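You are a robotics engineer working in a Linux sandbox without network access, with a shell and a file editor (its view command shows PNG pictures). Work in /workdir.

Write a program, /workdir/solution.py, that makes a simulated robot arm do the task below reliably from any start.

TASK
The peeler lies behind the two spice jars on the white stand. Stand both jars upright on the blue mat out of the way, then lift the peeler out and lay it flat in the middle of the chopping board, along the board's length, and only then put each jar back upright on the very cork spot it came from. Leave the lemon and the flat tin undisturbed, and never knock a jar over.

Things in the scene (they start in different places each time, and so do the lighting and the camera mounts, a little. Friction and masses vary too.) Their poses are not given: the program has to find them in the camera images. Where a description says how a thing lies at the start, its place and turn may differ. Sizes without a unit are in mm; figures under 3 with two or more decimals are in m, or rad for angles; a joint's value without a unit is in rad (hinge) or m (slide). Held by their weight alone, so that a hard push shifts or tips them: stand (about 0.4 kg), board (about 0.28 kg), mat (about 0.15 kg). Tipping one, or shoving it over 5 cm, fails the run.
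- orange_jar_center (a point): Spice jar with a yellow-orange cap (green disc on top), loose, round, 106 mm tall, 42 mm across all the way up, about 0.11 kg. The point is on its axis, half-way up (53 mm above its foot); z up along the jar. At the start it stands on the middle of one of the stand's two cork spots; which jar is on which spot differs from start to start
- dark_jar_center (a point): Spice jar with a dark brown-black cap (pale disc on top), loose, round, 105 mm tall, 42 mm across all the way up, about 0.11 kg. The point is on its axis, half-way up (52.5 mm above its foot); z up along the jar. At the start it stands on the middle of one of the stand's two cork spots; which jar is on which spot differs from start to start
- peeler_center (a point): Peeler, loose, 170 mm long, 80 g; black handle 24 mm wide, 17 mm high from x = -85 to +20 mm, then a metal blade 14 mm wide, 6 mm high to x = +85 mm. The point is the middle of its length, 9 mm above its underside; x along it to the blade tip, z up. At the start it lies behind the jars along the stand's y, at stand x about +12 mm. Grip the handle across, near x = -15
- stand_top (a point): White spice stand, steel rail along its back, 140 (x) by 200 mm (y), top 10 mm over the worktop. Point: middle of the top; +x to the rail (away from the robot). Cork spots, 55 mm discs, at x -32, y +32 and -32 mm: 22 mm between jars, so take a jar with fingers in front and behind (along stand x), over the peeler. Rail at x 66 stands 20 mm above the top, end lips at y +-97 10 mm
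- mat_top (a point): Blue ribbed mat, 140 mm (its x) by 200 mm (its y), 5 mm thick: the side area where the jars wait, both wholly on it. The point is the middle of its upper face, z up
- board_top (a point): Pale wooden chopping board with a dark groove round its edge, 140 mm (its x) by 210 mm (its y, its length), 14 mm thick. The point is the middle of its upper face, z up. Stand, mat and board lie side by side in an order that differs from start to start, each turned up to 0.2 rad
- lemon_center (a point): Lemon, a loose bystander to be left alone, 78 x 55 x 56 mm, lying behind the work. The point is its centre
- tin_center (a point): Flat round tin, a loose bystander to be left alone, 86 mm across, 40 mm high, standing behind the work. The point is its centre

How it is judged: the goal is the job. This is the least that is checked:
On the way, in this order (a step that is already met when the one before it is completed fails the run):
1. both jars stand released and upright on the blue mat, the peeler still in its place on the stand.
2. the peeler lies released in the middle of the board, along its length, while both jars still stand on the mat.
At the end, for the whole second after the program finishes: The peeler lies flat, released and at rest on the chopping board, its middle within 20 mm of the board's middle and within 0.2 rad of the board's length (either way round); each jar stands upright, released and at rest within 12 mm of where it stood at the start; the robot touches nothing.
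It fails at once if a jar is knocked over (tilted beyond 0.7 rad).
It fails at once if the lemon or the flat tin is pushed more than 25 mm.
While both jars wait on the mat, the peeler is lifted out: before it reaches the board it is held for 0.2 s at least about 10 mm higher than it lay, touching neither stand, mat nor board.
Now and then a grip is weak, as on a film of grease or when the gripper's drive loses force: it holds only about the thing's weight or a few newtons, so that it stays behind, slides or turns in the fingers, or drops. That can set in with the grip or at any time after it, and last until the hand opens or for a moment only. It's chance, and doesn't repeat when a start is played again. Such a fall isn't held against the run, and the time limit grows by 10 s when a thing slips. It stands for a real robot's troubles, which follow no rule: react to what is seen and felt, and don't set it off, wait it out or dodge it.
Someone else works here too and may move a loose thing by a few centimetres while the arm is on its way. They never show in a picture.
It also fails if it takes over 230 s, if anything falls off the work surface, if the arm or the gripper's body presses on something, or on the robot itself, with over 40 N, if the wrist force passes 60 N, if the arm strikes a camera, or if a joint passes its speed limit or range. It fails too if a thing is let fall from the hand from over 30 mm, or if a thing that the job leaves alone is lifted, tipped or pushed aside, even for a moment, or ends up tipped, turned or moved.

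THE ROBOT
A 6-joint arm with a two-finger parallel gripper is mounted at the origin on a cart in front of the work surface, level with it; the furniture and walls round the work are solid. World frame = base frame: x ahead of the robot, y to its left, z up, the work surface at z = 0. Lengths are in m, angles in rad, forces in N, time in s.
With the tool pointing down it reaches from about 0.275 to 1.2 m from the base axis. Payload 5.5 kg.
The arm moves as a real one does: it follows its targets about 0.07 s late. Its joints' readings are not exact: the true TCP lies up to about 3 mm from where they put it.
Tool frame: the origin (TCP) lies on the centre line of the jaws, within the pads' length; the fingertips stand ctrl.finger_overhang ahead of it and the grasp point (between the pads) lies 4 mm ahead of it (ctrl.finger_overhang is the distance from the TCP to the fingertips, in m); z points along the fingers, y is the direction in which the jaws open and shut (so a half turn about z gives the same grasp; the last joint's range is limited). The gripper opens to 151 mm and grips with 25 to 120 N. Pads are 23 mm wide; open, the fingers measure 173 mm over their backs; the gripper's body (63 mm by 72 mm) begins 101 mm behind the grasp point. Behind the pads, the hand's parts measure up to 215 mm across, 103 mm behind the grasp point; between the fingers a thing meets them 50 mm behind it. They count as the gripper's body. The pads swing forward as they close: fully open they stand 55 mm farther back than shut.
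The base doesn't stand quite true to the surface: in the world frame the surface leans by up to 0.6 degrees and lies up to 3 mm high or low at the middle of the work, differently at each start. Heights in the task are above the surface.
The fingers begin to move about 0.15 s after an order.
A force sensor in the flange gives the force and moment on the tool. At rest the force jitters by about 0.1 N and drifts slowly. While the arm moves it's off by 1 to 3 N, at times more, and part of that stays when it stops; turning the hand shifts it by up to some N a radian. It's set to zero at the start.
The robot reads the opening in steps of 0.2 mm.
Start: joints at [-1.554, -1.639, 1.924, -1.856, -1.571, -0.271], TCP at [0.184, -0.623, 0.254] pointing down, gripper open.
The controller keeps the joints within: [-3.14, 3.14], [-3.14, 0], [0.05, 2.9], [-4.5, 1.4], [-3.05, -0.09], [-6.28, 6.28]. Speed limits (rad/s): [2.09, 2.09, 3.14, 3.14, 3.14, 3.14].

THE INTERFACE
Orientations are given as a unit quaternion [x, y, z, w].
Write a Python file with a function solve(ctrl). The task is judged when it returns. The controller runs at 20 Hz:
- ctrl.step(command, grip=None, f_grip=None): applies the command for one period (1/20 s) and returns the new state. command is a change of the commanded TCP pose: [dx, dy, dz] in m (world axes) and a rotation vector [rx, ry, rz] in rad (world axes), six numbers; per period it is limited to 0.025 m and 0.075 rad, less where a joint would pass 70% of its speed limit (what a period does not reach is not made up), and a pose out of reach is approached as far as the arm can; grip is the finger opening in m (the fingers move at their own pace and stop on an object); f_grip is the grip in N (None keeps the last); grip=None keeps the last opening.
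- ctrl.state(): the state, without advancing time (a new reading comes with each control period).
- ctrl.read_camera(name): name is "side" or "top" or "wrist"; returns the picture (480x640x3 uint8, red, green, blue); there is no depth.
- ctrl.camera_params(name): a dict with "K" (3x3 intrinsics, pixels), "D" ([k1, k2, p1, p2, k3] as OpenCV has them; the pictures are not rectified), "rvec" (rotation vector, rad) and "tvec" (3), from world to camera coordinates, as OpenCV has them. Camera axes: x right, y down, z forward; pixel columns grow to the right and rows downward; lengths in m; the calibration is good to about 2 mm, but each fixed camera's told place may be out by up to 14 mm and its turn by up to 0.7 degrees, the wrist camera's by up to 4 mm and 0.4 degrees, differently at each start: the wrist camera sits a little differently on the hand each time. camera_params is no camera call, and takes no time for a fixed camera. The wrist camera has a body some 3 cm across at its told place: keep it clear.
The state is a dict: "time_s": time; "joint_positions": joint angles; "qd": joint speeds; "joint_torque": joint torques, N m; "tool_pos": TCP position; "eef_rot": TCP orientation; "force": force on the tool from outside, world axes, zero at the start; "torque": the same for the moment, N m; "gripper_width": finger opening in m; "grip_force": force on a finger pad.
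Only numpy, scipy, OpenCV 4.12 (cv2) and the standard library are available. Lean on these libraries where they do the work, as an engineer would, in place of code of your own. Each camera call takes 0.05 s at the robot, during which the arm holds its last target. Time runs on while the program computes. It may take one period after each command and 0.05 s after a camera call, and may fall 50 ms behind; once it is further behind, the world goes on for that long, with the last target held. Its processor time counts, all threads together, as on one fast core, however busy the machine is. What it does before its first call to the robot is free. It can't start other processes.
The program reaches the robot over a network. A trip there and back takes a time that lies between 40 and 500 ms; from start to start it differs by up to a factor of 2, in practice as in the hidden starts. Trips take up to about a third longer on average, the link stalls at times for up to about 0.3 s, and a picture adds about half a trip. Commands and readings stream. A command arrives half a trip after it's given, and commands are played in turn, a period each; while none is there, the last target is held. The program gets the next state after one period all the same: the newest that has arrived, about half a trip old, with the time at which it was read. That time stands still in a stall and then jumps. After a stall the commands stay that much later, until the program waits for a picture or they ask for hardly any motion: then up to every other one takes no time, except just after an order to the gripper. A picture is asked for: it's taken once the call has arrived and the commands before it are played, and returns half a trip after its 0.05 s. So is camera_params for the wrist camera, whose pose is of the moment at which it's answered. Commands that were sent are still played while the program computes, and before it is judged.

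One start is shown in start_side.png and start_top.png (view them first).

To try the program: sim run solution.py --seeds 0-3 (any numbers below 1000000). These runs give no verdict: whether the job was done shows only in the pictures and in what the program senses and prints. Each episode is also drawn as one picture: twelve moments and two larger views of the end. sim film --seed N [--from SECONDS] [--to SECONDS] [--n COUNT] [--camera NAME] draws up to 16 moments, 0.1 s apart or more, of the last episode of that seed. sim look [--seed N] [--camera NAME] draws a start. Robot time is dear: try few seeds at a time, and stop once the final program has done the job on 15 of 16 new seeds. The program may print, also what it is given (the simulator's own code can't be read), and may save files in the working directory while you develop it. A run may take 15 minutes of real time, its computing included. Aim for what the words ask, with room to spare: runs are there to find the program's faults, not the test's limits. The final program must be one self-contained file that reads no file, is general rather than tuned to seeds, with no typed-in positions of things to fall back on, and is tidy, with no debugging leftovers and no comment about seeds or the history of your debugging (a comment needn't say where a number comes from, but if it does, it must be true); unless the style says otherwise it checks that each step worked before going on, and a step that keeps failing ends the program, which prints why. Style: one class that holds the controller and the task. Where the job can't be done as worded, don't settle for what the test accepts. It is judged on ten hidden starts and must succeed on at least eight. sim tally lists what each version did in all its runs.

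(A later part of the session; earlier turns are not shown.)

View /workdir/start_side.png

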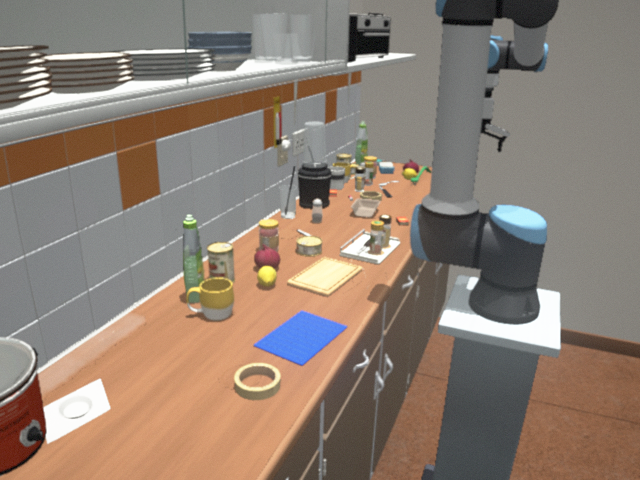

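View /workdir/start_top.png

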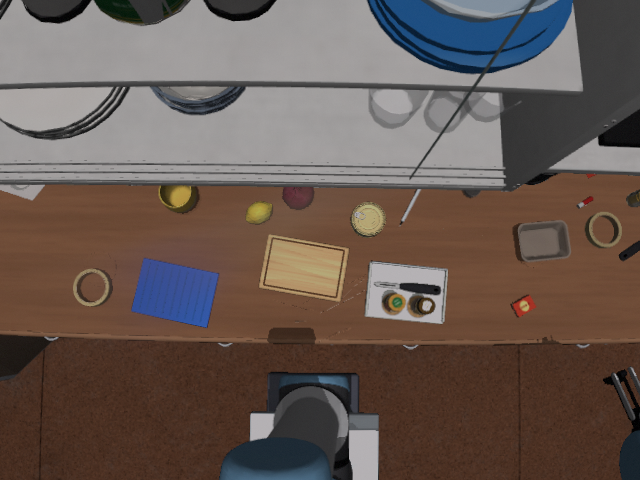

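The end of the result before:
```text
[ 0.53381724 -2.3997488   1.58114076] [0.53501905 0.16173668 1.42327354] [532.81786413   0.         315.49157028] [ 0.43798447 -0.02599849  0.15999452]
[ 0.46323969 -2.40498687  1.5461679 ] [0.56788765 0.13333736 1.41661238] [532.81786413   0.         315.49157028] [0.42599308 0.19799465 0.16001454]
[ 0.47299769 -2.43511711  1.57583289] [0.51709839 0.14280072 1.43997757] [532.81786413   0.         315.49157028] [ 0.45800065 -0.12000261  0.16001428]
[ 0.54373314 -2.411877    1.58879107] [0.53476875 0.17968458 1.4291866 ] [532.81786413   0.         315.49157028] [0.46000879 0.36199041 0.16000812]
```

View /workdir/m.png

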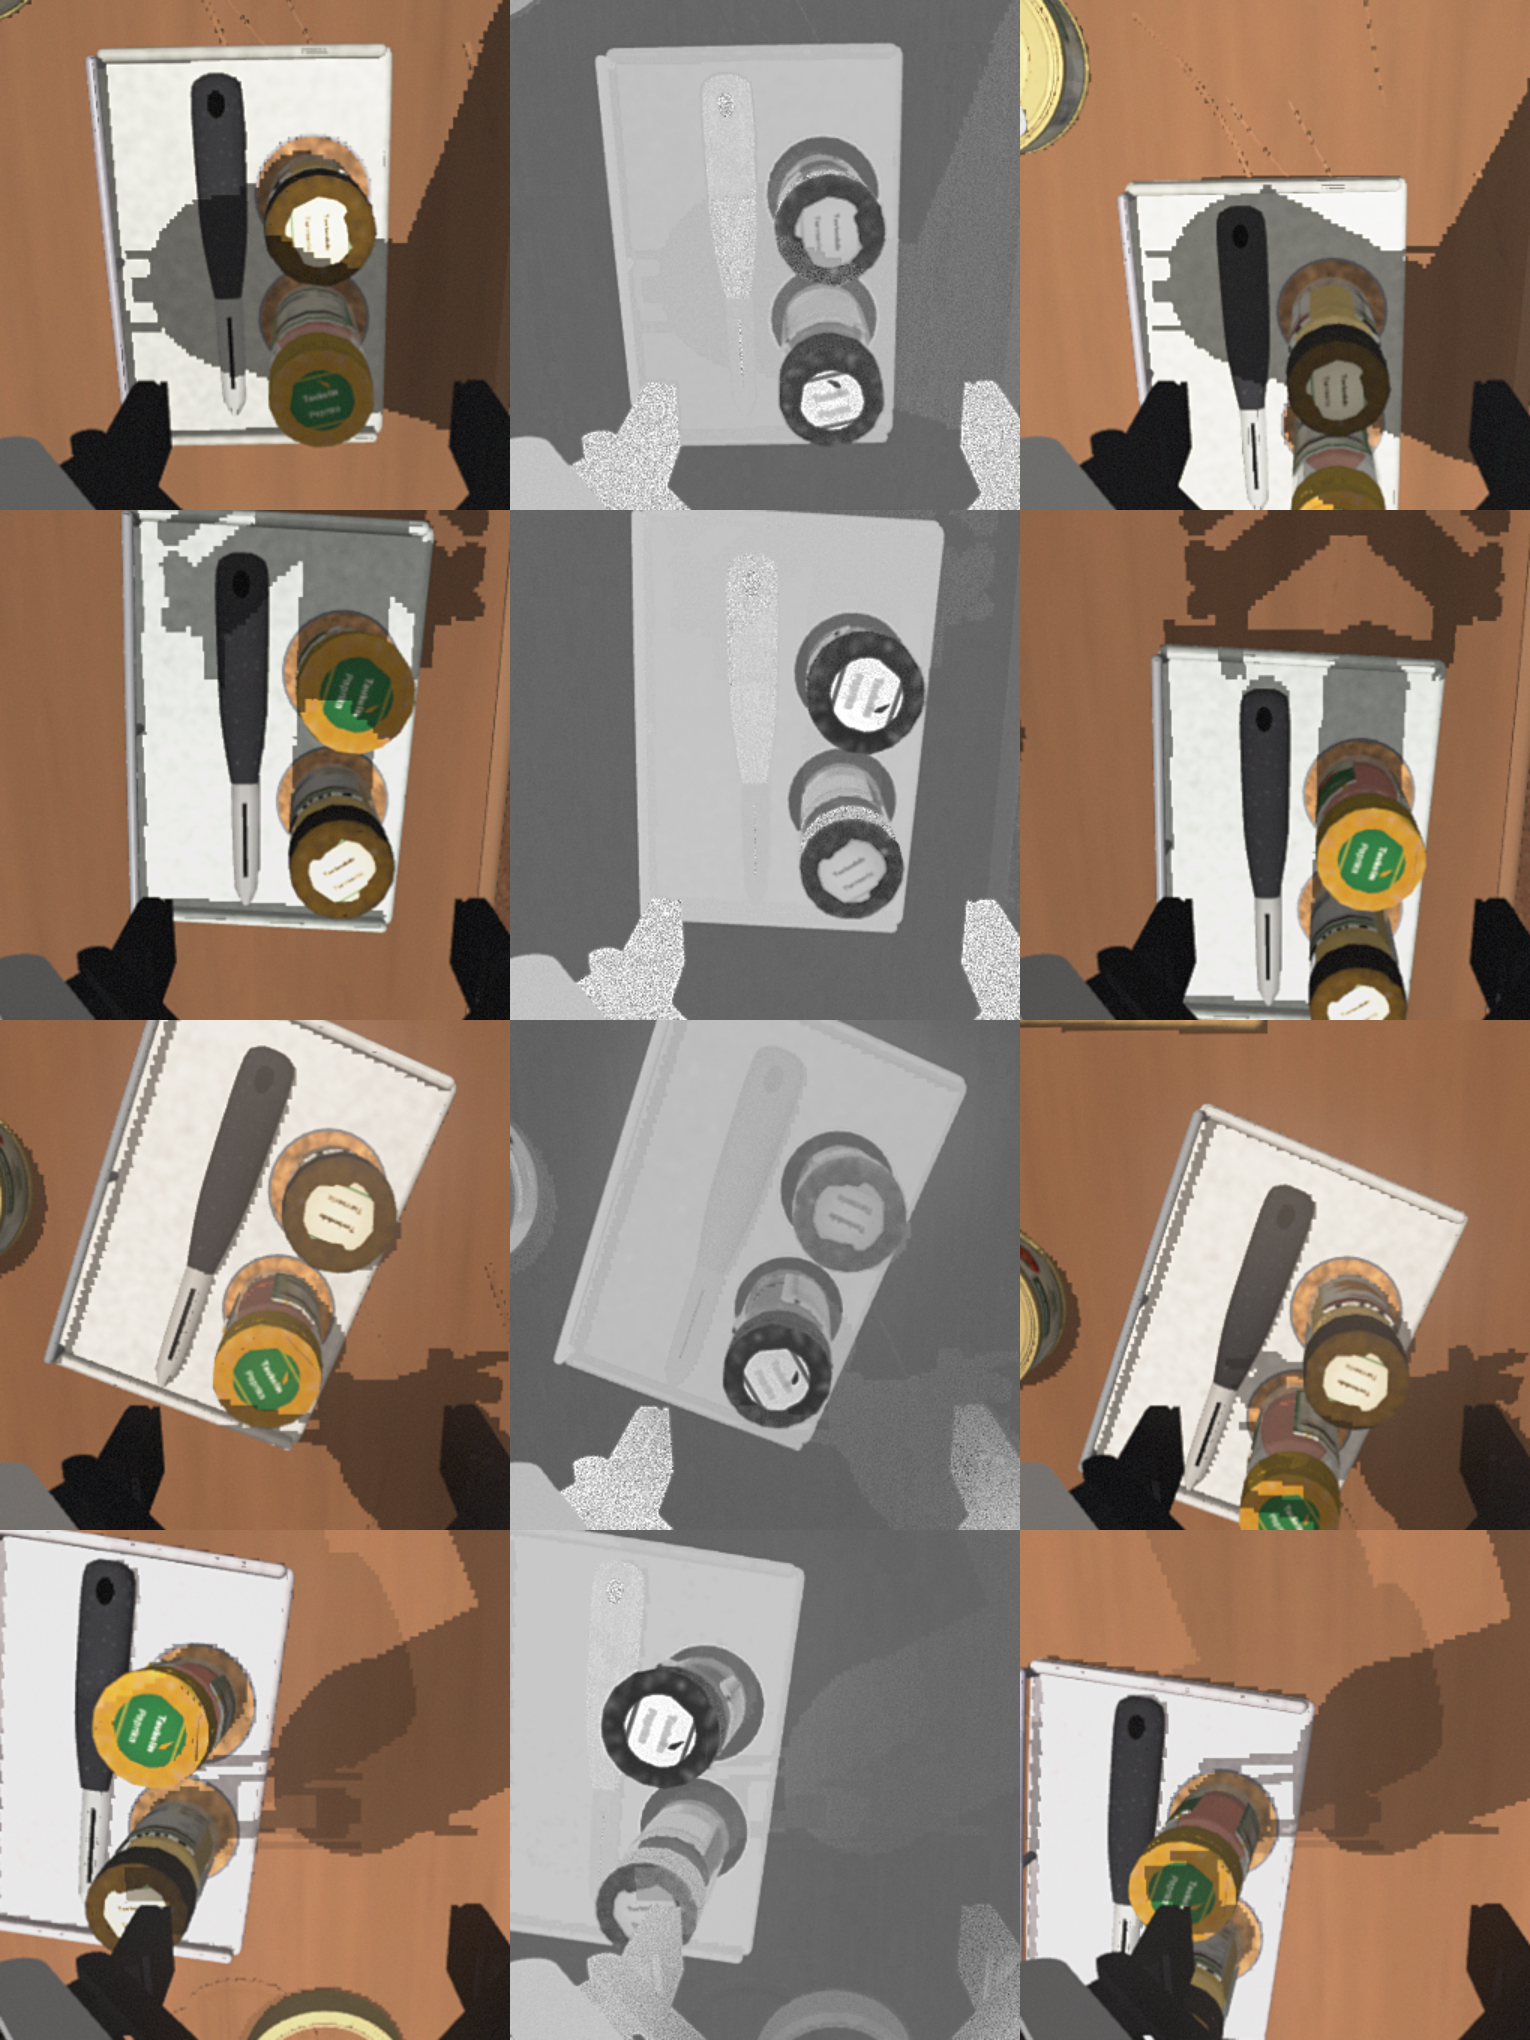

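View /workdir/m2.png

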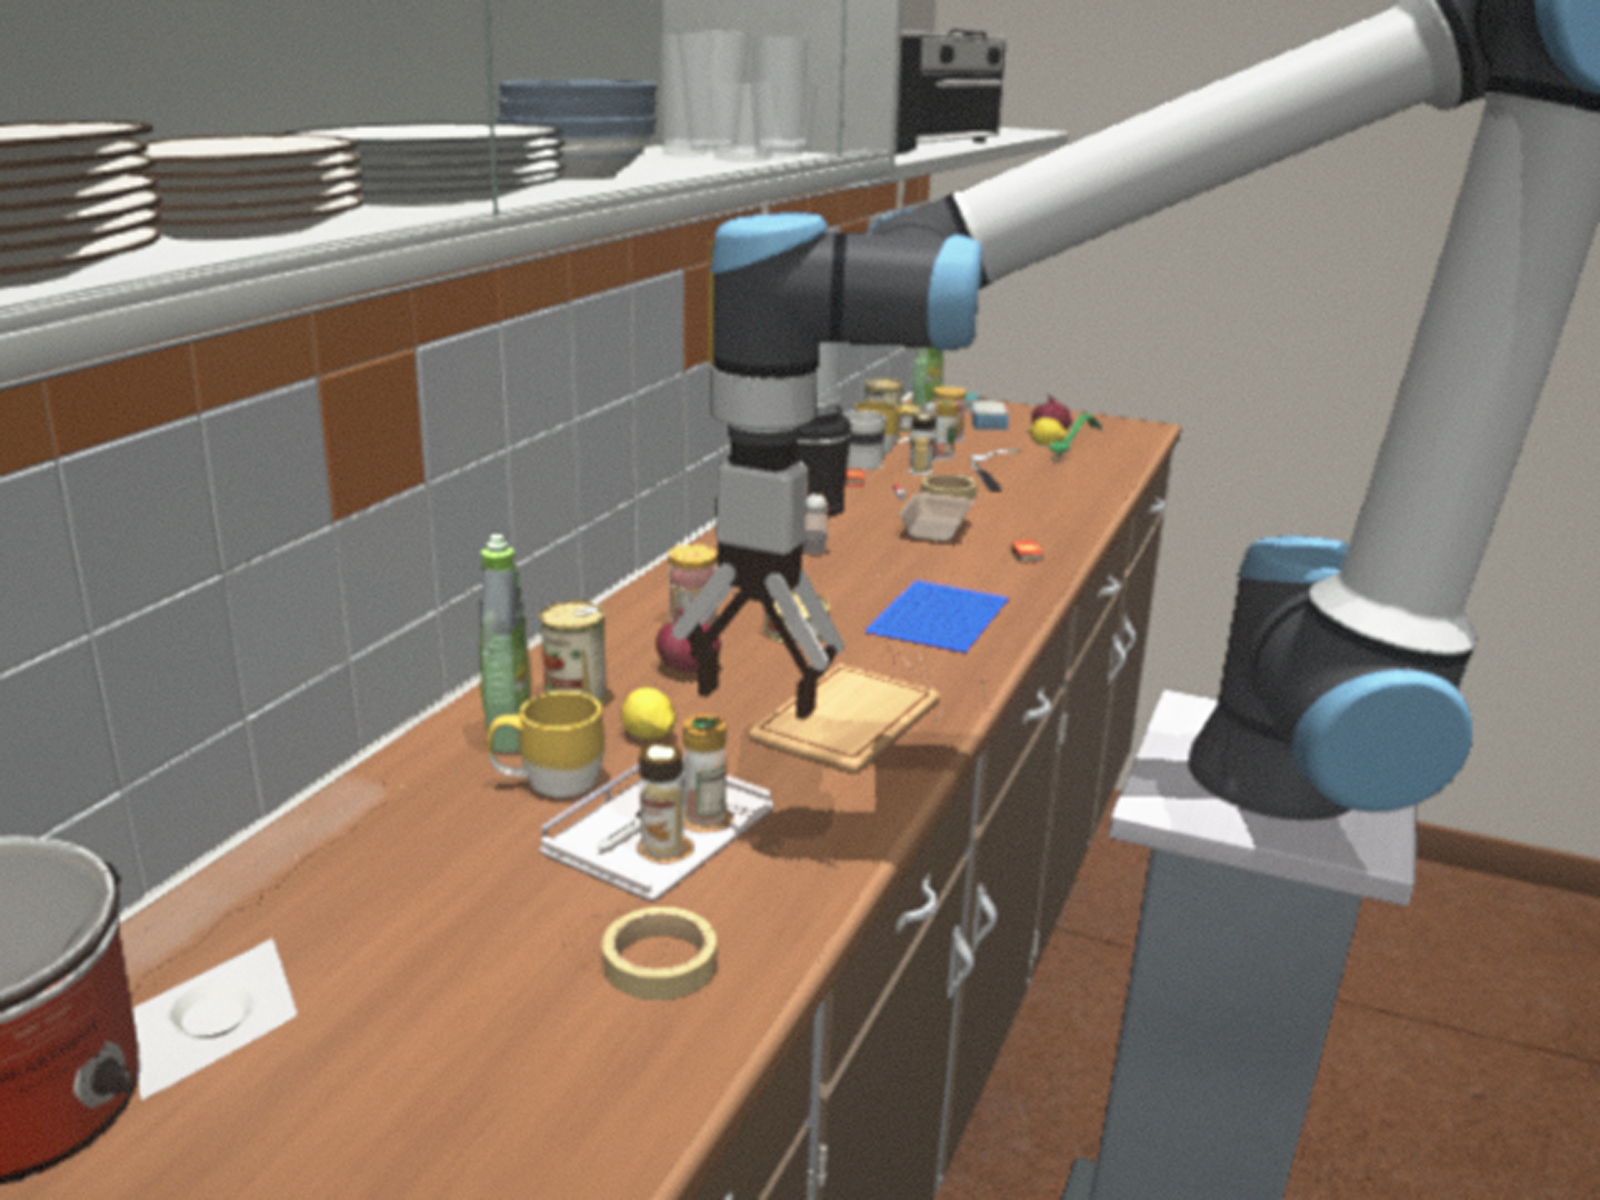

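```bash
cd /workdir; cat > vis.py <<'E'
from collections import namedtuple

import cv2
import numpy as np
from scipy.optimize import least_squares
from scipy.spatial.transform import Rotation

# A picture with its camera: R turns camera axes into world axes, origin is the camera's place.
View = namedtuple("View", "image K D R origin")
# An outline in a thing's own frame. Its normals point to where `shade` (a function of the
# picture) is higher; `walls` is how far a side face reaches down below each point.
Shape = namedtuple("Shape", "shade points normals walls")
# A found outline: `score` is the share of it that was seen.
Pose = namedtuple("Pose", "pos yaw score")


# ---------------------------------------------------------------- shades and outlines

def log_colours(image):
    """Logarithms of red, green and blue: their differences do not change in a shadow."""
    return cv2.split(cv2.log(cv2.GaussianBlur(image.astype(np.float32), (0, 0), 0.8) + 6))


def coolness(image):
    red, _, blue = log_colours(image)
    return np.minimum(blue - red, 0)


def blueness(image):
    red, _, blue = log_colours(image)
    return np.clip(blue - red, 0.25, 0.75)


def whiteness(image):
    red, _, blue = log_colours(image)
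    return -np.abs(blue - red)


def paleness(image):
    red, green, blue = log_colours(image)
    return 2 * np.minimum(green - red, green - blue)


def darkness(image):
    return -0.5 * log_colours(image)[0]


def edges(corners, z=0.0, wall=0.0, spacing=0.003):
    """Rows (x, y, z, normal x, normal y, wall) along a polyline, normals to its left."""
    rows = []
    for a, b in zip(np.array(corners[:-1]), np.array(corners[1:])):
        length = np.linalg.norm(b - a)
        count = max(2, round(length / spacing))
        dx, dy = (b - a) / length
        rows += [(*(a + (b - a) * (i + 0.5) / count), z, -dy, dx, wall) for i in range(count)]
    return np.array(rows)


def circle(radius, count, inward):
    """Rows as from edges() round a circle."""
    angles = np.linspace(0, 2 * np.pi, count + 1) * (1 if inward else -1)
    rows = edges(radius * np.c_[np.cos(angles), np.sin(angles)], spacing=1.0)
    rows[:, :2] *= radius / np.linalg.norm(rows[:, :2], axis=1, keepdims=True)
    return rows


def slab(half_x, half_y, thickness):
    corners = np.array([(1, 1), (-1, 1), (-1, -1), (1, -1), (1, 1)]) * (half_x, half_y)
    return edges(corners, wall=thickness, spacing=0.005)


def shape(shade, *parts):
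    rows = np.vstack(parts)
    return Shape(shade, rows[:, :3], rows[:, 3:5], rows[:, 5])


MAT = shape(blueness, slab(0.070, 0.100, 0.005))
BOARD = shape(paleness, slab(0.070, 0.105, 0.014))
STAND = shape(whiteness,
              edges([(-0.07, 0.1), (-0.07, -0.1)], 0.0, 0.010, 0.005),
              edges([(-0.07, -0.1), (0.07, -0.1)], 0.009, 0.019, 0.005),
              edges([(0.069, -0.1), (0.069, 0.1)], 0.019, 0.029, 0.005),
              edges([(0.07, 0.1), (-0.07, 0.1)], 0.009, 0.019, 0.005))
CORK = shape(coolness, circle(0.0275, 24, inward=False))
CAP = shape(coolness, circle(0.021, 20, inward=False), circle(0.0122, 20, inward=True))
HANDLE = shape(darkness, edges([(0.020, -0.008), (0.020, 0.008), (-0.015, 0.0115), (-0.080, 0.012),
                                (-0.085, 0.006), (-0.085, -0.006), (-0.080, -0.012),
                                (-0.015, -0.0115), (0.020, -0.008)]))


def fingertips(opening):
    """The inner and the camera-side edge of both fingertips, in the tool frame."""
    y = opening / 2
    return shape(darkness,
                 edges([(-0.009, y), (0.0115, y), (0.0115, y + 0.009)], spacing=0.001),
                 edges([(0.0115, -y - 0.009), (0.0115, -y), (-0.009, -y)], spacing=0.001))


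# ---------------------------------------------------------------- finding an outline in a picture

def project(view, points):
    local = (np.reshape(points, (-1, 3)) - view.origin) @ view.R
    return cv2.projectPoints(local, np.zeros(3), np.zeros(3), view.K, view.D)[0].reshape(-1, 2)


def placed(view, outline, pos, yaw):
    """World points and normals of an outline; a side face that shows moves it to its foot."""
    turn = Rotation.from_euler("z", yaw).as_matrix()
    points = outline.points @ turn.T + pos
    normals = outline.normals @ turn[:, :2].T
    points[:, 2] -= outline.walls * (np.sum(normals * (view.origin - points), axis=1) < 0)
    return points, normals


def search(view, shade, outline, centre, reach, yaws, cell, taken=()):
    """Best match of the outline within `reach` of `centre`, on the level plane through it."""
    margin = int(np.linalg.norm(outline.points[:, :2], axis=1).max() * 1.1 / cell) + 2
    steps = (np.broadcast_to(reach, 2) / cell).astype(int)
    corner = centre - np.r_[(steps + margin) * cell, 0]
    to_camera = view.R.T @ np.c_[[cell, 0, 0], [0, cell, 0], corner - view.origin]
    size = tuple(int(n) for n in 2 * (steps + margin) + 1)
    maps = cv2.initUndistortRectifyMap(view.K, view.D, np.linalg.inv(to_camera), np.eye(3), size,
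                                       cv2.CV_32FC1)
    plan = cv2.remap(shade, *maps, cv2.INTER_LINEAR, borderValue=np.nan)
    plan = cv2.GaussianBlur(plan, (5, 5), 1.0)
    slope = np.nan_to_num(cv2.merge([cv2.Sobel(plan, -1, 1, 0), cv2.Sobel(plan, -1, 0, 1)]))
    slope /= np.linalg.norm(slope, axis=2, keepdims=True) + 0.4
    x, y = np.meshgrid(*[c + cell * np.arange(-n, n + 1) for c, n in zip(centre, steps)])
    free = np.ones(x.shape, bool)
    for place, radius in taken:
        free &= np.hypot(x - place[0], y - place[1]) > radius
    best = Pose(centre, 0.0, -1.0)
    for yaw in yaws:
        points, normals = placed(view, outline, centre, yaw)
        rays = points - view.origin
        flat = view.origin + rays * (centre[2] - view.origin[2]) / rays[:, 2:]
        cells = np.clip(np.round((flat - centre)[:, :2] / cell).astype(int) + margin, 0, 2 * margin)
        template = np.zeros((2 * margin + 1, 2 * margin + 1, 2), np.float32)
        np.add.at(template, (cells[:, 1], cells[:, 0]), normals[:, :2] / len(points))
        scores = cv2.matchTemplate(slope, template, cv2.TM_CCORR) * free
        at = np.unravel_index(scores.argmax(), scores.shape)
        if scores[at] > best.score:
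            best = Pose(np.array([x[at], y[at], centre[2]]), yaw, scores[at])
    return best


def refine(view, shade, outline, start, free):
    """Fits the coordinates named in `free` (x, y, z, t for the turn) to the edges near by."""
    free = ["xyzt".index(name) for name in free]
    values = np.r_[start.pos, start.yaw]
    for span in (7, 4, 3):
        points, normals = placed(view, outline, values[:3], values[3])
        pixels = project(view, points)
        along = project(view, points + 1e-3 * np.cross(normals, [0, 0, 1])) - pixels
        across = along[:, ::-1] * (1, -1) / np.linalg.norm(along, axis=1, keepdims=True)
        across *= np.sign(np.sum(across * (project(view, points + 1e-3 * normals) - pixels), 1))[:, None]
        offsets = np.arange(-span - 1, span + 1.1, 0.25)
        probes = (pixels[:, None] + offsets[:, None] * across[:, None]).astype(np.float32)
        profiles = cv2.remap(shade, probes, None, cv2.INTER_LINEAR, borderValue=np.nan)
        rises = np.nan_to_num(profiles[:, 8:] - profiles[:, :-8])
        shifts = offsets[4:-4][rises.argmax(axis=1)]
        seen = (rises.max(axis=1) > 0.08) & (np.abs(shifts) < span)
        if seen.sum() < 10:
            return start._replace(score=0.0)
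        found = pixels + shifts[:, None] * across

        def misfit(trial):
            values[free] = trial
            moved = project(view, placed(view, outline, values[:3], values[3])[0])
            return np.sum((moved - found) * across, axis=1)[seen]

        fit = least_squares(misfit, values[free], loss="cauchy", f_scale=0.8, x_scale="jac",
                            max_nfev=8)
        errors = misfit(fit.x)
    return Pose(values[:3], values[3], np.sum(np.abs(errors) < 2.0) / len(points))


def find(view, outline, centre, reach, yaws=(0.0,), free="xy", cell=0.002, taken=()):
    shade = outline.shade(view.image)
    rough = search(view, shade, outline, np.asarray(centre, float), reach, yaws, cell, taken)
    return refine(view, shade, outline, rough, free)
E
cat > t1.py <<'E'
from vis import *
import pickle,glob,time
np.set_printoptions(precision=4,suppress=True)
def mk(x):
    p=x['p'];R=cv2.Rodrigues(p['rvec'])[0];return View(x['im'],p['K'],p['D'],R.T,-R.T@p['tvec'])
def draw(im,v,o,p,c=(0,0,255),k=1):
    for u in project(v,placed(v,o,p.pos,p.yaw)[0]): cv2.circle(im,tuple(((u+.5)*k-.5).round().astype(int).tolist()),1,c,-1)
if __name__=='__main__':
  rows=[]
  for f in sorted(glob.glob('d/p1*')):
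    r={x['tag']:x for x in pickle.load(open(f,'rb'))}
    v=mk(r['top']);tk=[];row=[]
    for n,o,z in (('mat',MAT,.005),('stand',STAND,.01),('board',BOARD,.014)):
        t=time.time();p=find(v,o,(.5,0,z),(.12,.55),np.arange(-.6,.61,.06),'xyt',.004,tk);tk.append((p.pos,.15));t1=time.time()
        w=mk(r[n]);q=find(w,o,p.pos,.06,p.yaw+np.arange(-.2,.21,.04),'xyzt');print(n,p,q,t1-t,time.time()-t1)
        im=w.image[...,::-1].copy();draw(im,w,o,q);row.append(im)
        if n=='stand':
          for k in ('stand','stand2','stand3'):
            w=mk(r[k]);print('  ',find(w,o,p.pos,.06,p.yaw+np.arange(-.2,.21,.04),'xyzt'))
            Rz=Rotation.from_euler('z',q.yaw);t2=[]
            for i in range(2):
                t=time.time();c=find(w,CAP,q.pos+Rz.apply([-.032,0,.1055]),.07,cell=.001,taken=t2);t2.append((c.pos,.03));c2=refine(w,coolness(w.image),CAP,c,'xyz')
                print('     cap',Rz.inv().apply(c.pos-q.pos),c.score,c2.pos[2]-q.pos[2],time.time()-t)
                if k=='stand':draw(im,w,CAP,c)
            h=find(w,HANDLE,q.pos+[0,0,.01],.05,q.yaw+np.pi/2+np.r_[np.arange(-.3,.31,.06),np.pi+np.arange(-.3,.31,.06)],'xyt',.0015);print('     handle',Rz.inv().apply(h.pos-q.pos),h.yaw-q.yaw,h.score)
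            if k=='stand':draw(im,w,HANDLE,h)
            T=Rotation.from_quat(r[k]['s']['eef_rot']).as_matrix();wt=w._replace(R=T.T@w.R,origin=T.T@(w.origin-r[k]['s']['tool_pos']))
            g=find(wt,fingertips(.09),(0,0,.008),.008,free='xyzt',cell=.0005);print('     fingers',g)
            if k=='stand':draw(im,wt,fingertips(.09),g)
    rows.append(np.hstack([a[:380,100:500] for a in row]))
  cv2.imwrite('m.png',cv2.resize(np.vstack(rows),None,fx=1.3,fy=1.3))
  v=mk(r['side2'])
  for u in ((0,155),(280,91),(140,122)):
    d=v.R@np.r_[cv2.undistortPoints(np.array([[u]],float),v.K,v.D).ravel(),1];print([v.origin+d*(x-v.origin[0])/d[0] for x in (.575,.59)])
E
python3 t1.py
```

View /workdir/m.png

```text
mat Pose(pos=array([0.4657, 0.2352, 0.005 ]), yaw=np.float64(0.011470967163475558), score=np.float64(1.0)) Pose(pos=array([ 0.4523,  0.2684, -0.0025]), yaw=np.float64(0.0073688228760308856), score=np.float64(1.0)) 0.10450196266174316 0.04743623733520508
stand Pose(pos=array([0.4669, 0.003 , 0.01  ]), yaw=np.float64(0.014641369011424321), score=np.float64(1.0)) Pose(pos=array([0.4662, 0.015 , 0.0054]), yaw=np.float64(0.01625598963314978), score=np.float64(0.8897058823529411)) 0.09080004692077637 0.04670071601867676
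   Pose(pos=array([0.4662, 0.015 , 0.0054]), yaw=np.float64(0.01625598963314978), score=np.float64(0.8897058823529411))
     cap [-0.0329  0.033   0.1055] 0.65 0.09172773591883354 0.03671717643737793
     cap [-0.0315 -0.0307  0.1055] 0.5125 0.08136521329238461 0.0361180305480957
     handle [ 0.0117 -0.0027  0.01  ] 1.5772544310581476 0.9879518072289156
     fingers Pose(pos=array([-0.0005,  0.    ,  0.008 ]), yaw=np.float64(0.0), score=np.float64(0.7758620689655172))
   Pose(pos=array([0.4661, 0.015 , 0.0053]), yaw=np.float64(0.015582071957149361), score=np.float64(0.8676470588235294))
     cap [-0.0329  0.0328  0.1055] 0.6125 0.0952556618683853 0.03592634201049805
     cap [-0.0339 -0.0314  0.1055] 0.525 0.08366604769607178 0.035665273666381836
     handle [ 0.0115 -0.0028  0.01  ] 1.574538302556774 0.9759036144578314
     fingers Pose(pos=array([-0.0005,  0.    ,  0.008 ]), yaw=np.float64(0.0), score=np.float64(0.7413793103448276))
   Pose(pos=array([0.4663, 0.0156, 0.0048]), yaw=np.float64(0.01565037969557774), score=np.float64(0.7647058823529411))
     cap [-0.0328  0.0331  0.1055] 0.8125 0.0994397001976474 0.03541207313537598
     cap [-0.0313 -0.0304  0.1055] 0.525 0.0825575720002426 0.03556346893310547
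     handle [ 0.0115 -0.0029  0.01  ] 1.5775407000298578 0.9879518072289156
     fingers Pose(pos=array([-0.0005,  0.    ,  0.008 ]), yaw=np.float64(0.0), score=np.float64(0.603448275862069))
board Pose(pos=array([ 0.4792, -0.3394,  0.014 ]), yaw=np.float64(-0.132667441655656), score=np.float64(1.0)) Pose(pos=array([ 0.4786, -0.325 ,  0.0045]), yaw=np.float64(-0.135219604543228), score=np.float64(0.9285714285714286)) 0.08556652069091797 0.04855060577392578
mat Pose(pos=array([ 0.4613, -0.3413,  0.005 ]), yaw=np.float64(-0.1440405700348515), score=np.float64(1.0)) Pose(pos=array([ 0.4655, -0.3485, -0.004 ]), yaw=np.float64(-0.14301375501152044), score=np.float64(0.9852941176470589)) 0.0860283374786377 0.04928946495056152
stand Pose(pos=array([0.457 , 0.2245, 0.01  ]), yaw=np.float64(-0.05510353870367507), score=np.float64(1.0)) Pose(pos=array([0.4426, 0.2212, 0.0082]), yaw=np.float64(-0.05591278205817843), score=np.float64(0.8602941176470589)) 0.09220528602600098 0.05057787895202637
   Pose(pos=array([0.4426, 0.2212, 0.0082]), yaw=np.float64(-0.05591278205817843), score=np.float64(0.8602941176470589))
     cap [-0.0305 -0.0326  0.1055] 0.825 0.09914467521018973 0.03564906120300293
     cap [-0.0316  0.0322  0.1055] 0.575 0.08199364239210236 0.03809785842895508
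     handle [0.0139 0.0029 0.01  ] 1.6086480651660413 0.9518072289156626
     fingers Pose(pos=array([-0.0021,  0.0008,  0.0054]), yaw=np.float64(0.004660203378587629), score=np.float64(0.9827586206896551))
   Pose(pos=array([0.4427, 0.2214, 0.0076]), yaw=np.float64(-0.05566112640272802), score=np.float64(0.8676470588235294))
     cap [-0.0305 -0.0327  0.1055] 0.7375 0.09686810335969057 0.035289764404296875
     cap [-0.0316  0.0321  0.1055] 0.5 0.08480836124673616 0.03518557548522949
     handle [0.0133 0.0029 0.01  ] 1.6184812208548611 0.9518072289156626
     fingers Pose(pos=array([-0.0021,  0.0008,  0.0054]), yaw=np.float64(0.004517211065465209), score=np.float64(1.0))
   Pose(pos=array([0.4428, 0.2215, 0.0071]), yaw=np.float64(-0.055182715977497736), score=np.float64(0.7647058823529411))
     cap [-0.0303 -0.0325  0.1055] 0.875 0.09792329225134203 0.033987998962402344
     cap [-0.0312  0.0322  0.1055] 0.575 0.08424733025236894 0.0374751091003418
     handle [0.0135 0.0025 0.01  ] 1.6167919623212987 0.9879518072289156
     fingers Pose(pos=array([-0.002 ,  0.0008,  0.0051]), yaw=np.float64(0.004197777544250568), score=np.float64(0.9827586206896551))
board Pose(pos=array([ 0.4414, -0.0915,  0.014 ]), yaw=np.float64(-0.18033199921783316), score=np.float64(1.0)) Pose(pos=array([ 0.4282, -0.0916,  0.0056]), yaw=np.float64(-0.1819122292450967), score=np.float64(0.9928571428571429)) 0.08356761932373047 0.04715895652770996
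mat Pose(pos=array([0.539 , 0.4043, 0.005 ]), yaw=np.float64(0.013422577621205219), score=np.float64(1.0)) Pose(pos=array([ 0.5509,  0.3885, -0.0007]), yaw=np.float64(0.016404380867638128), score=np.float64(0.9632352941176471)) 0.08704113960266113 0.0470430850982666
stand Pose(pos=array([ 0.4778, -0.0896,  0.01  ]), yaw=np.float64(-0.39095334911954277), score=np.float64(1.0)) Pose(pos=array([ 0.4895, -0.1055,  0.0086]), yaw=np.float64(-0.38724445907141347), score=np.float64(0.875)) 0.08496880531311035 0.04391360282897949
   Pose(pos=array([ 0.4895, -0.1055,  0.0086]), yaw=np.float64(-0.38724445907141347), score=np.float64(0.875))
     cap [-0.03    0.0321  0.1055] 0.7125 0.09366612426374503 0.031815528869628906
     cap [-0.0318 -0.0313  0.1055] 0.6375 0.09847097457587306 0.03399848937988281
     handle [0.0118 0.0053 0.01  ] 1.5981423411009517 0.9759036144578314
     fingers Pose(pos=array([-0.0011, -0.0029,  0.0055]), yaw=np.float64(-0.005362362757198942), score=np.float64(1.0))
   Pose(pos=array([ 0.4894, -0.1056,  0.008 ]), yaw=np.float64(-0.3857428400241273), score=np.float64(0.8088235294117647))
     cap [-0.0301  0.0321  0.1055] 0.6875 0.09522647435112953 0.028959989547729492
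     cap [-0.0308 -0.0346  0.1055] 0.4625 0.08520806374598422 0.03365302085876465
     handle [0.0119 0.0052 0.01  ] 1.5959123599611624 1.0
     fingers Pose(pos=array([-0.0011, -0.0029,  0.0055]), yaw=np.float64(-0.005297641472893002), score=np.float64(1.0))
   Pose(pos=array([ 0.4895, -0.1052,  0.0081]), yaw=np.float64(-0.3868869156127756), score=np.float64(0.7794117647058824))
     cap [-0.0303  0.0324  0.1055] 0.7625 0.09594007763037773 0.02830195426940918
     cap [-0.0319 -0.0311  0.1055] 0.5125 0.08485909502472953 0.028972625732421875
     handle [0.0119 0.0051 0.01  ] 1.596351841711771 0.9879518072289156
     fingers Pose(pos=array([-0.001 , -0.003 ,  0.0052]), yaw=np.float64(-0.006074229306120449), score=np.float64(1.0))
board Pose(pos=array([ 0.5396, -0.3445,  0.014 ]), yaw=np.float64(-0.037469400365756605), score=np.float64(1.0)) Pose(pos=array([ 0.553 , -0.3607,  0.0062]), yaw=np.float64(-0.03495989304151369), score=np.float64(0.9571428571428572)) 0.0803682804107666 0.042990684509277344
mat Pose(pos=array([ 0.457 , -0.2415,  0.005 ]), yaw=np.float64(-0.022626321289260048), score=np.float64(1.0)) Pose(pos=array([ 0.4692, -0.247 ,  0.0004]), yaw=np.float64(-0.006754335615932381), score=np.float64(1.0)) 0.08480644226074219 0.044027090072631836
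stand Pose(pos=array([0.5436, 0.3909, 0.01  ]), yaw=np.float64(-0.17000131208942118), score=np.float64(0.9926470588235294)) Pose(pos=array([0.5492, 0.387 , 0.0072]), yaw=np.float64(-0.15296261061732117), score=np.float64(0.8897058823529411)) 0.08425521850585938 0.044518232345581055
   Pose(pos=array([0.5492, 0.387 , 0.0072]), yaw=np.float64(-0.15296261061732117), score=np.float64(0.8897058823529411))
     cap [-0.0294 -0.0321  0.1055] 0.8375 0.09876485132097293 0.030058622360229492
     cap [-0.041  -0.0031  0.1055] 0.475 0.09164212965159217 0.03030681610107422
     handle [ 0.0124 -0.0043  0.01  ] 1.5694343430926763 0.8433734939759037
     fingers Pose(pos=array([ 0.0011, -0.0001,  0.009 ]), yaw=np.float64(-0.0054605578190819225), score=np.float64(1.0))
   Pose(pos=array([0.5494, 0.3874, 0.0066]), yaw=np.float64(-0.15284220601645762), score=np.float64(0.8602941176470589))
     cap [-0.0295 -0.032   0.1055] 0.775 0.09908326876993427 0.029178619384765625
     cap [-0.0312  0.0379  0.1055] 0.45 0.1059225690108456 0.03125739097595215
     handle [ 0.0129 -0.0044  0.01  ] 1.562349370747404 0.8072289156626506
     fingers Pose(pos=array([ 0.0009, -0.    ,  0.0094]), yaw=np.float64(-0.00456503831424595), score=np.float64(1.0))
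   Pose(pos=array([0.5492, 0.3877, 0.0069]), yaw=np.float64(-0.1534287171243409), score=np.float64(0.7720588235294118))
     cap [-0.0295 -0.032   0.1055] 0.7375 0.0987170896439987 0.029002904891967773
     cap [-0.0406 -0.0639  0.1055] 0.2875 0.11818866118654359 0.0320591926574707
     handle [ 0.0122 -0.0049  0.01  ] 1.5683941749966863 0.8433734939759037
     fingers Pose(pos=array([0.0009, 0.    , 0.0095]), yaw=np.float64(-0.005051931392478556), score=np.float64(0.9137931034482759))
board Pose(pos=array([0.4616, 0.0934, 0.014 ]), yaw=np.float64(-0.14774125484094014), score=np.float64(1.0)) Pose(pos=array([0.4702, 0.0895, 0.0061]), yaw=np.float64(-0.1293753585179854), score=np.float64(0.9357142857142857)) 0.08380484580993652 0.046091318130493164
[array([0.575 , 0.972 , 0.5629]), array([0.59  , 0.9619, 0.5588])]
[array([0.575 , 0.2658, 0.5522]), array([0.59  , 0.2372, 0.5478])]
[array([0.575 , 0.7276, 0.5585]), array([0.59  , 0.7111, 0.5543])]
```

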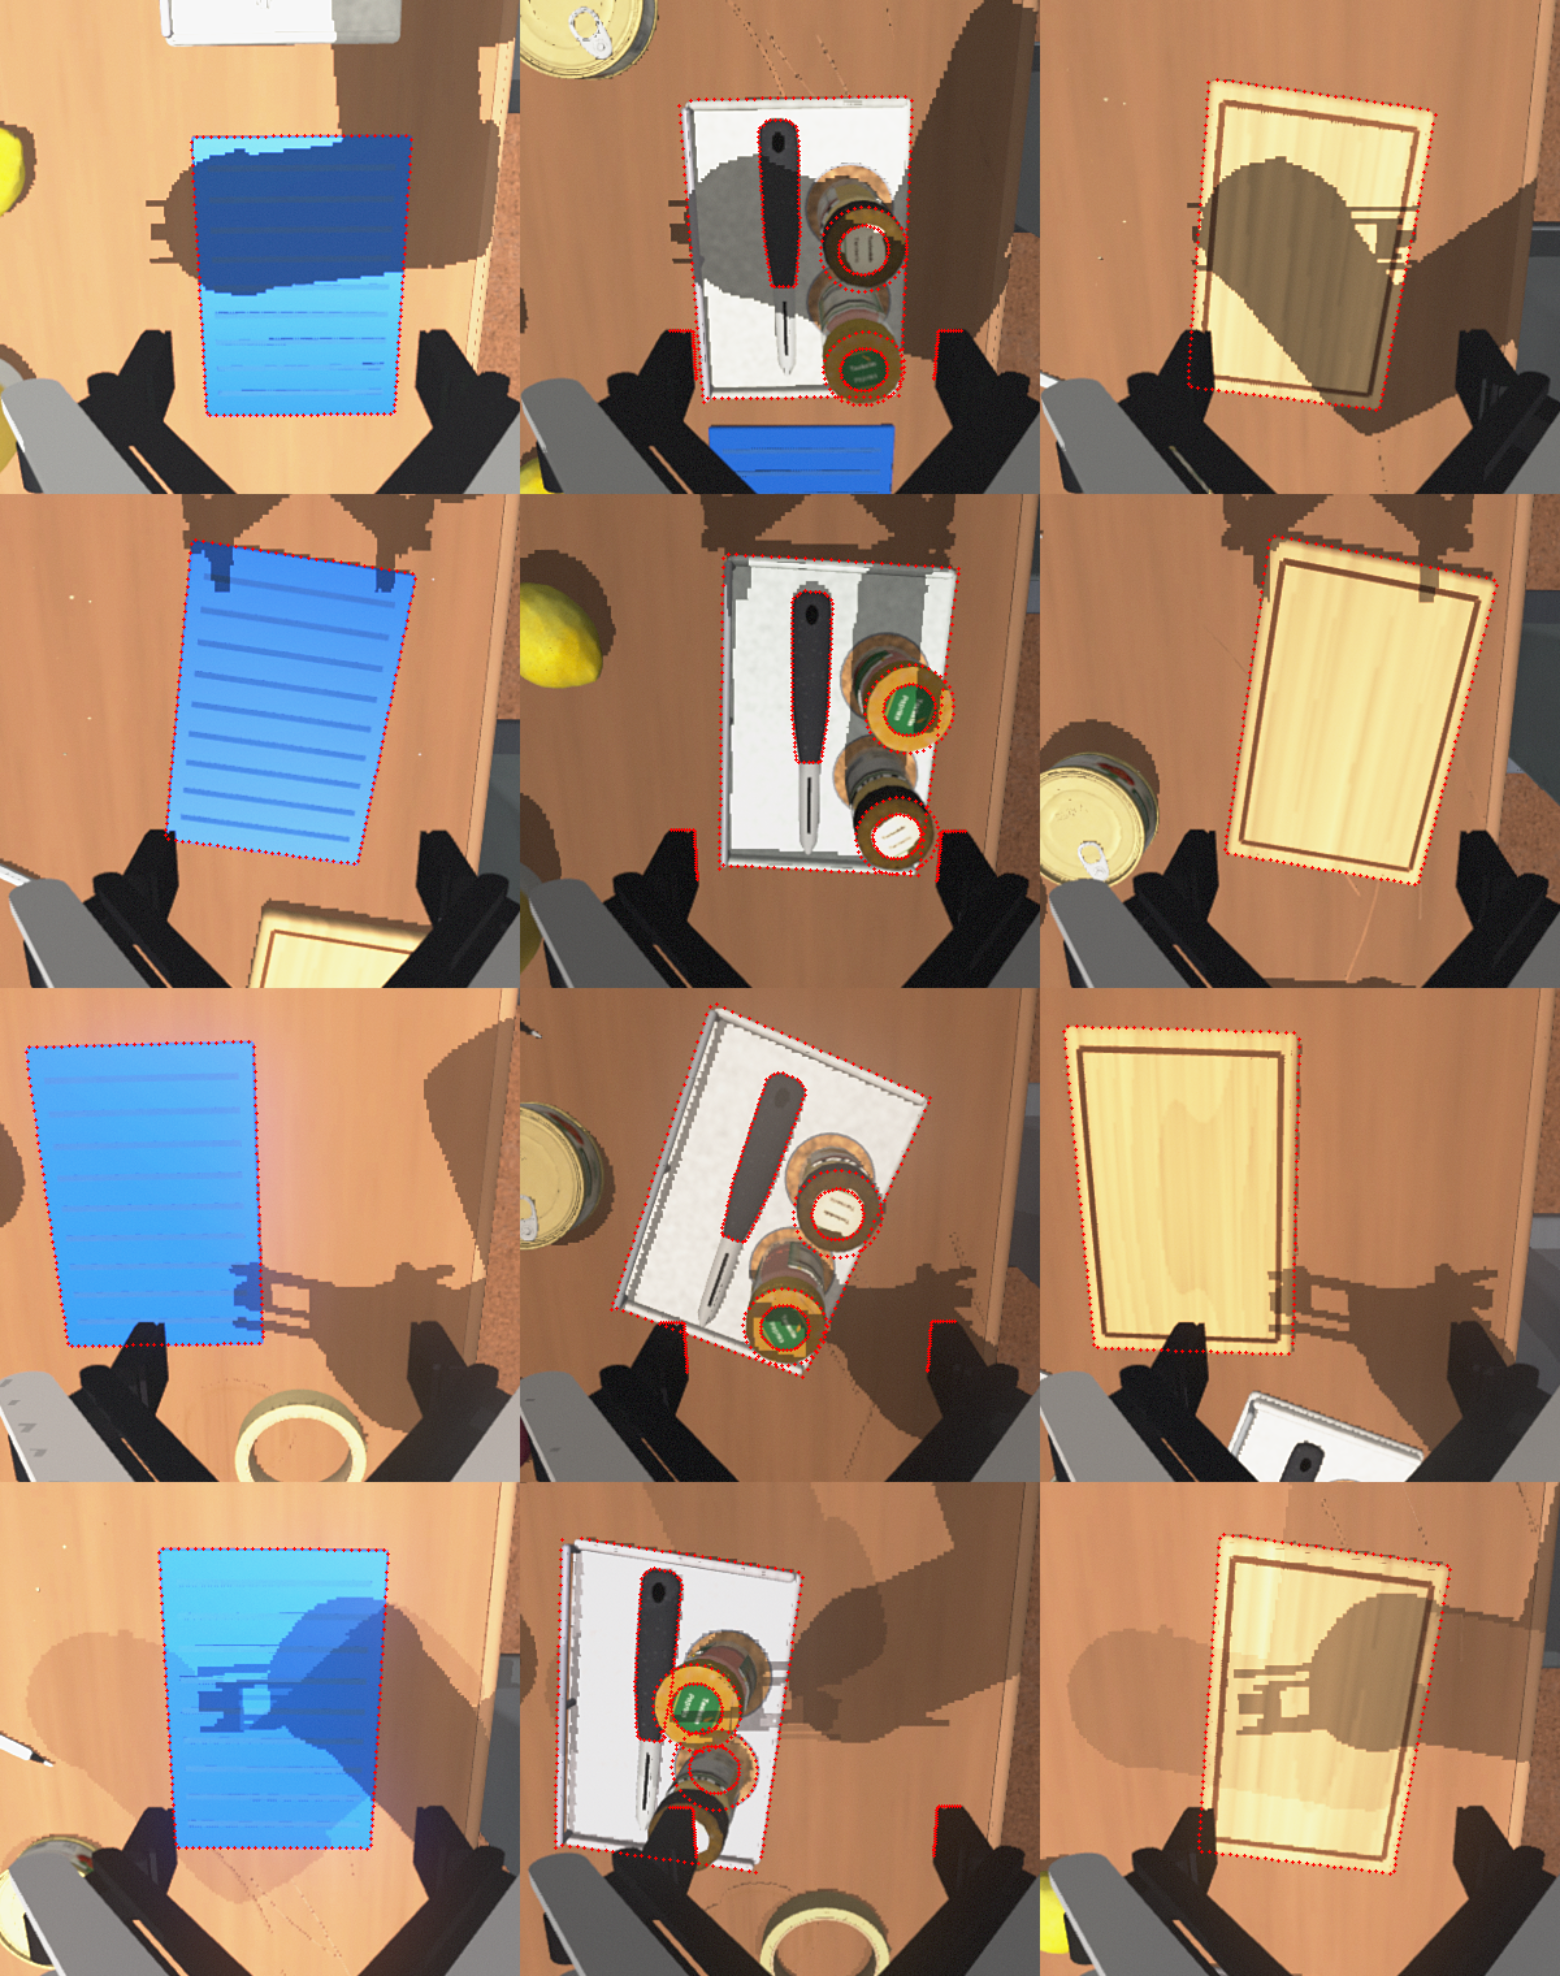

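```bash
cd /workdir; python3 - <<'E'
s=open('vis.py').read()
s=s.replace('''        def misfit(trial):
            values[free] = trial
''','''        before = values[free]

        def misfit(change):
            values[free] = before + change
''').replace('''least_squares(misfit, values[free], loss="cauchy", f_scale=0.8, x_scale="jac",
                            max_nfev=8)''','''least_squares(misfit, 0 * before, loss="cauchy", f_scale=0.8, x_scale=0.01, max_nfev=8)''')
open('vis.py','w').write(s)
E
cat > probe2_body.py <<'E'
import pickle,time
np.set_printoptions(precision=4,suppress=True)
DOWN=Rotation.from_matrix([[0,-1,0],[-1,0,0],[0,0,-1]])
def solve(ctrl):
    s=ctrl.state(); P=[s['tool_pos'].copy(),Rotation.from_quat(s['eef_rot'])]
    rec=[];log=[];tag=['']
    def step(c=np.zeros(6),g=None,f=None):
        s=ctrl.step(c,g,f);log.append((tag[0],P[0].copy(),s));return s
    def wait(n,g=None,f=None): return [step(g=g,f=f) for _ in range(n)]
    def snap(n,t):
        wait(5);im=ctrl.read_camera(n); s=ctrl.state(); p=ctrl.camera_params(n)
        rec.append(dict(tag=t,im=im,s=s,p=p));R=cv2.Rodrigues(p['rvec'])[0];return View(im,p['K'],p['D'],R.T,-R.T@p['tvec'])
    def move(p,yaw=0,grip=None,v=.25,ramp=8):
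        R=Rotation.from_euler('z',yaw)*DOWN
        d=np.array(p)-P[0]; r=(R*P[1].inv()).as_rotvec()
        n=int(max(np.linalg.norm(d)/v,np.linalg.norm(r)/.9)*20)+1
        w=np.convolve(np.ones(n),np.hanning(ramp+2)[1:-1]);w/=w.sum()
        for f in w: P[0]=P[0]+d*f;step(np.r_[d*f,r*f],grip)
        P[1]=R
    def touch(name,zexp,yaw):
        tag[0]='touch'+name
        f0=np.mean([s['force'][2] for s in wait(14)[-4:]]);out=[];hit=0
        while P[0][2]>zexp-.012 and hit<2:
            P[0][2]-=.0007;step(np.r_[0,0,-.0007,0,0,0]);s=wait(9)[-1];df=s['force'][2]-f0;out.append((round(P[0][2]*1e3,1),round(s['tool_pos'][2]*1e3,1),round(df,1)))
            hit+=df>1.5
            if df>15:break
        print(name,'expected tcp',zexp,np.array(out[-4:]).tolist())
    v=snap('top','top');tk=[];B={}
    for n,o,z in (('mat',MAT,.005),('stand',STAND,.01),('board',BOARD,.014)):
        p=find(v,o,(.5,0,z),(.12,.55),np.arange(-.6,.61,.06),'xyt',.004,tk);tk.append((p.pos,.15));B[n]=(o,p)
    move([.42,-.5,.24],grip=.09)
    for n in sorted(B,key=lambda n:B[n][1].pos[1]):
        o,p=B[n];move([min(p.pos[0],.47),p.pos[1]+.01,.19],grip=.09);w=snap('wrist',n)
        q=find(w,o,p.pos,.06,p.yaw+np.arange(-.2,.21,.04),'xyzt');print(n,q);B[n]=(o,q)
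        if n=='board':
            for g in (0.,.024,.042,.06,.075,.12,.09):
                wait(22,g);snap('wrist',f'g{g}')
        Rz=Rotation.from_euler('z',q.yaw)
        at=q.pos+(Rz.apply([.042,0,0]) if n=='stand' else 0)
        if n=='stand': at=q.pos+Rz.apply([.03,0,0])*0+Rz.apply([-.032,0,0])
        if n!='stand':
            move([min(at[0],.48),at[1],.09],q.yaw,grip=0.);move([at[0],at[1],.09],q.yaw);z=q.pos[2]+.022+dict(mat=.005,board=.006)[n];move([at[0],at[1],z+.007],q.yaw,v=.1)
            touch(n,z,q.yaw);move([min(at[0],.47),at[1],.09],q.yaw);move([min(at[0],.47),at[1],.19])
    q=B['stand'][1];m=B['mat'][1];Rz=Rotation.from_euler('z',q.yaw);sg=np.sign(m.pos[1]-q.pos[1])
    j=q.pos+Rz.apply([-.032,.032*sg,0]);move([j[0],j[1],.17],q.yaw,grip=.07);w=snap('wrist','hover')
    c=find(w,CAP,j+[0,0,.1055],.015,cell=.001);print(c,j);j[:2]=c.pos[:2]
    move(j+[0,0,.15],q.yaw);snap('wrist','hover2');move(j+[0,0,.072],q.yaw,v=.08);snap('wrist','pre');tag[0]='close';wait(30,0.03,30);snap('wrist','closed')
    tag[0]='lift';move(j+[0,0,.092],q.yaw,v=.05);snap('wrist','lifted');tag[0]='out'
    move(P[0]+Rz.apply([0,.03*sg,0]),q.yaw,v=.05);tag[0]='turn';move(P[0],-np.pi/2);snap('wrist','turned');tag[0]='carry'
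    move([m.pos[0],m.pos[1],P[0][2]],-np.pi/2,v=.1);snap('wrist','arrived');z=m.pos[2]+.005+.072;move([m.pos[0],m.pos[1],z+.005],-np.pi/2,v=.05);touch('jar',z,0)
    tag[0]='open';wait(20,.07);snap('wrist','released');move([min(m.pos[0],.49),m.pos[1],.16],-np.pi/2,v=.1);snap('wrist','after')
    pickle.dump((rec,log),open(f'd/p2_{int(time.time()*10)}.pkl','wb'))
E
cat vis.py probe2_body.py > probe2.py; sim run probe2.py --seeds 2-3
```

```text
seed 2: ran (80.06 s, 0.5 s of it while the program computed)
  peaks (forces smoothed over 0.04 s; joint_speed as a share of its limit): {'wrist_N': 23.58, 'joint_speed': 0.28}; upsets: ['mat was moved 19 mm at 3.5 s']
  printed:
    mat Pose(pos=array([ 0.4655, -0.3484, -0.004 ]), yaw=np.float64(-0.14311335842289782), score=np.float64(1.0))
    mat expected tcp 0.02298813166640404 [[23.0, 23.0, -0.6], [22.3, 22.3, -0.5], [21.6, 22.0, 9.9], [20.9, 21.9, 22.3]]
    board Pose(pos=array([ 0.4282, -0.0916,  0.0055]), yaw=np.float64(-0.18116411471071173), score=np.float64(1.0))
    board expected tcp 0.033492437295326964 [[34.2, 34.2, -0.8], [33.5, 33.5, -0.5], [32.8, 32.9, 3.6], [32.1, 32.7, 17.3]]
    stand Pose(pos=array([0.4426, 0.2212, 0.008 ]), yaw=np.float64(-0.0549058140618211), score=np.float64(0.875))
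    Pose(pos=array([0.4107, 0.1905, 0.1135]), yaw=np.float64(0.0), score=np.float64(0.85)) [0.4089 0.191  0.008 ]
    jar expected tcp 0.07298813166640404 [[73.1, 73.0, 0.6], [72.4, 72.3, 0.2], [71.7, 71.8, 4.1], [71.0, 71.6, 12.7]]
seed 3: ran (77.08 s, 0.38 s of it while the program computed)
  peaks (forces smoothed over 0.04 s; joint_speed as a share of its limit): {'wrist_N': 25.8, 'joint_speed': 0.28}; upsets: ['mat was moved 25 mm at 32.5 s']
  printed:
    board Pose(pos=array([ 0.4786, -0.3252,  0.0046]), yaw=np.float64(-0.13495062333034338), score=np.float64(0.95))
    board expected tcp 0.03259959295388348 [[31.2, 31.2, -0.7], [30.5, 30.5, -0.5], [29.8, 30.1, 5.7], [29.1, 29.9, 17.1]]
    stand Pose(pos=array([0.4662, 0.015 , 0.0054]), yaw=np.float64(0.01706727732009255), score=np.float64(0.8308823529411765))
    mat Pose(pos=array([ 0.4523,  0.2681, -0.0022]), yaw=np.float64(0.007152920894732237), score=np.float64(1.0))
    mat expected tcp 0.024803752921336505 [[23.4, 23.4, 0.1], [22.7, 22.7, -0.0], [22.0, 22.5, 11.2], [21.3, 22.4, 24.2]]
    Pose(pos=array([0.4329, 0.0471, 0.1109]), yaw=np.float64(0.0), score=np.float64(0.6375)) [0.4336 0.0465 0.0054]
    jar expected tcp 0.0748037529213365 [[74.9, 74.8, 0.3], [74.2, 74.1, 0.1], [73.5, 73.6, 3.3], [72.8, 73.5, 11.5]]
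seed 2 drawn, picture: /workdir/pics/film_7_2.png
seed 3 drawn, picture: /workdir/pics/film_7_3.png
2 run
```

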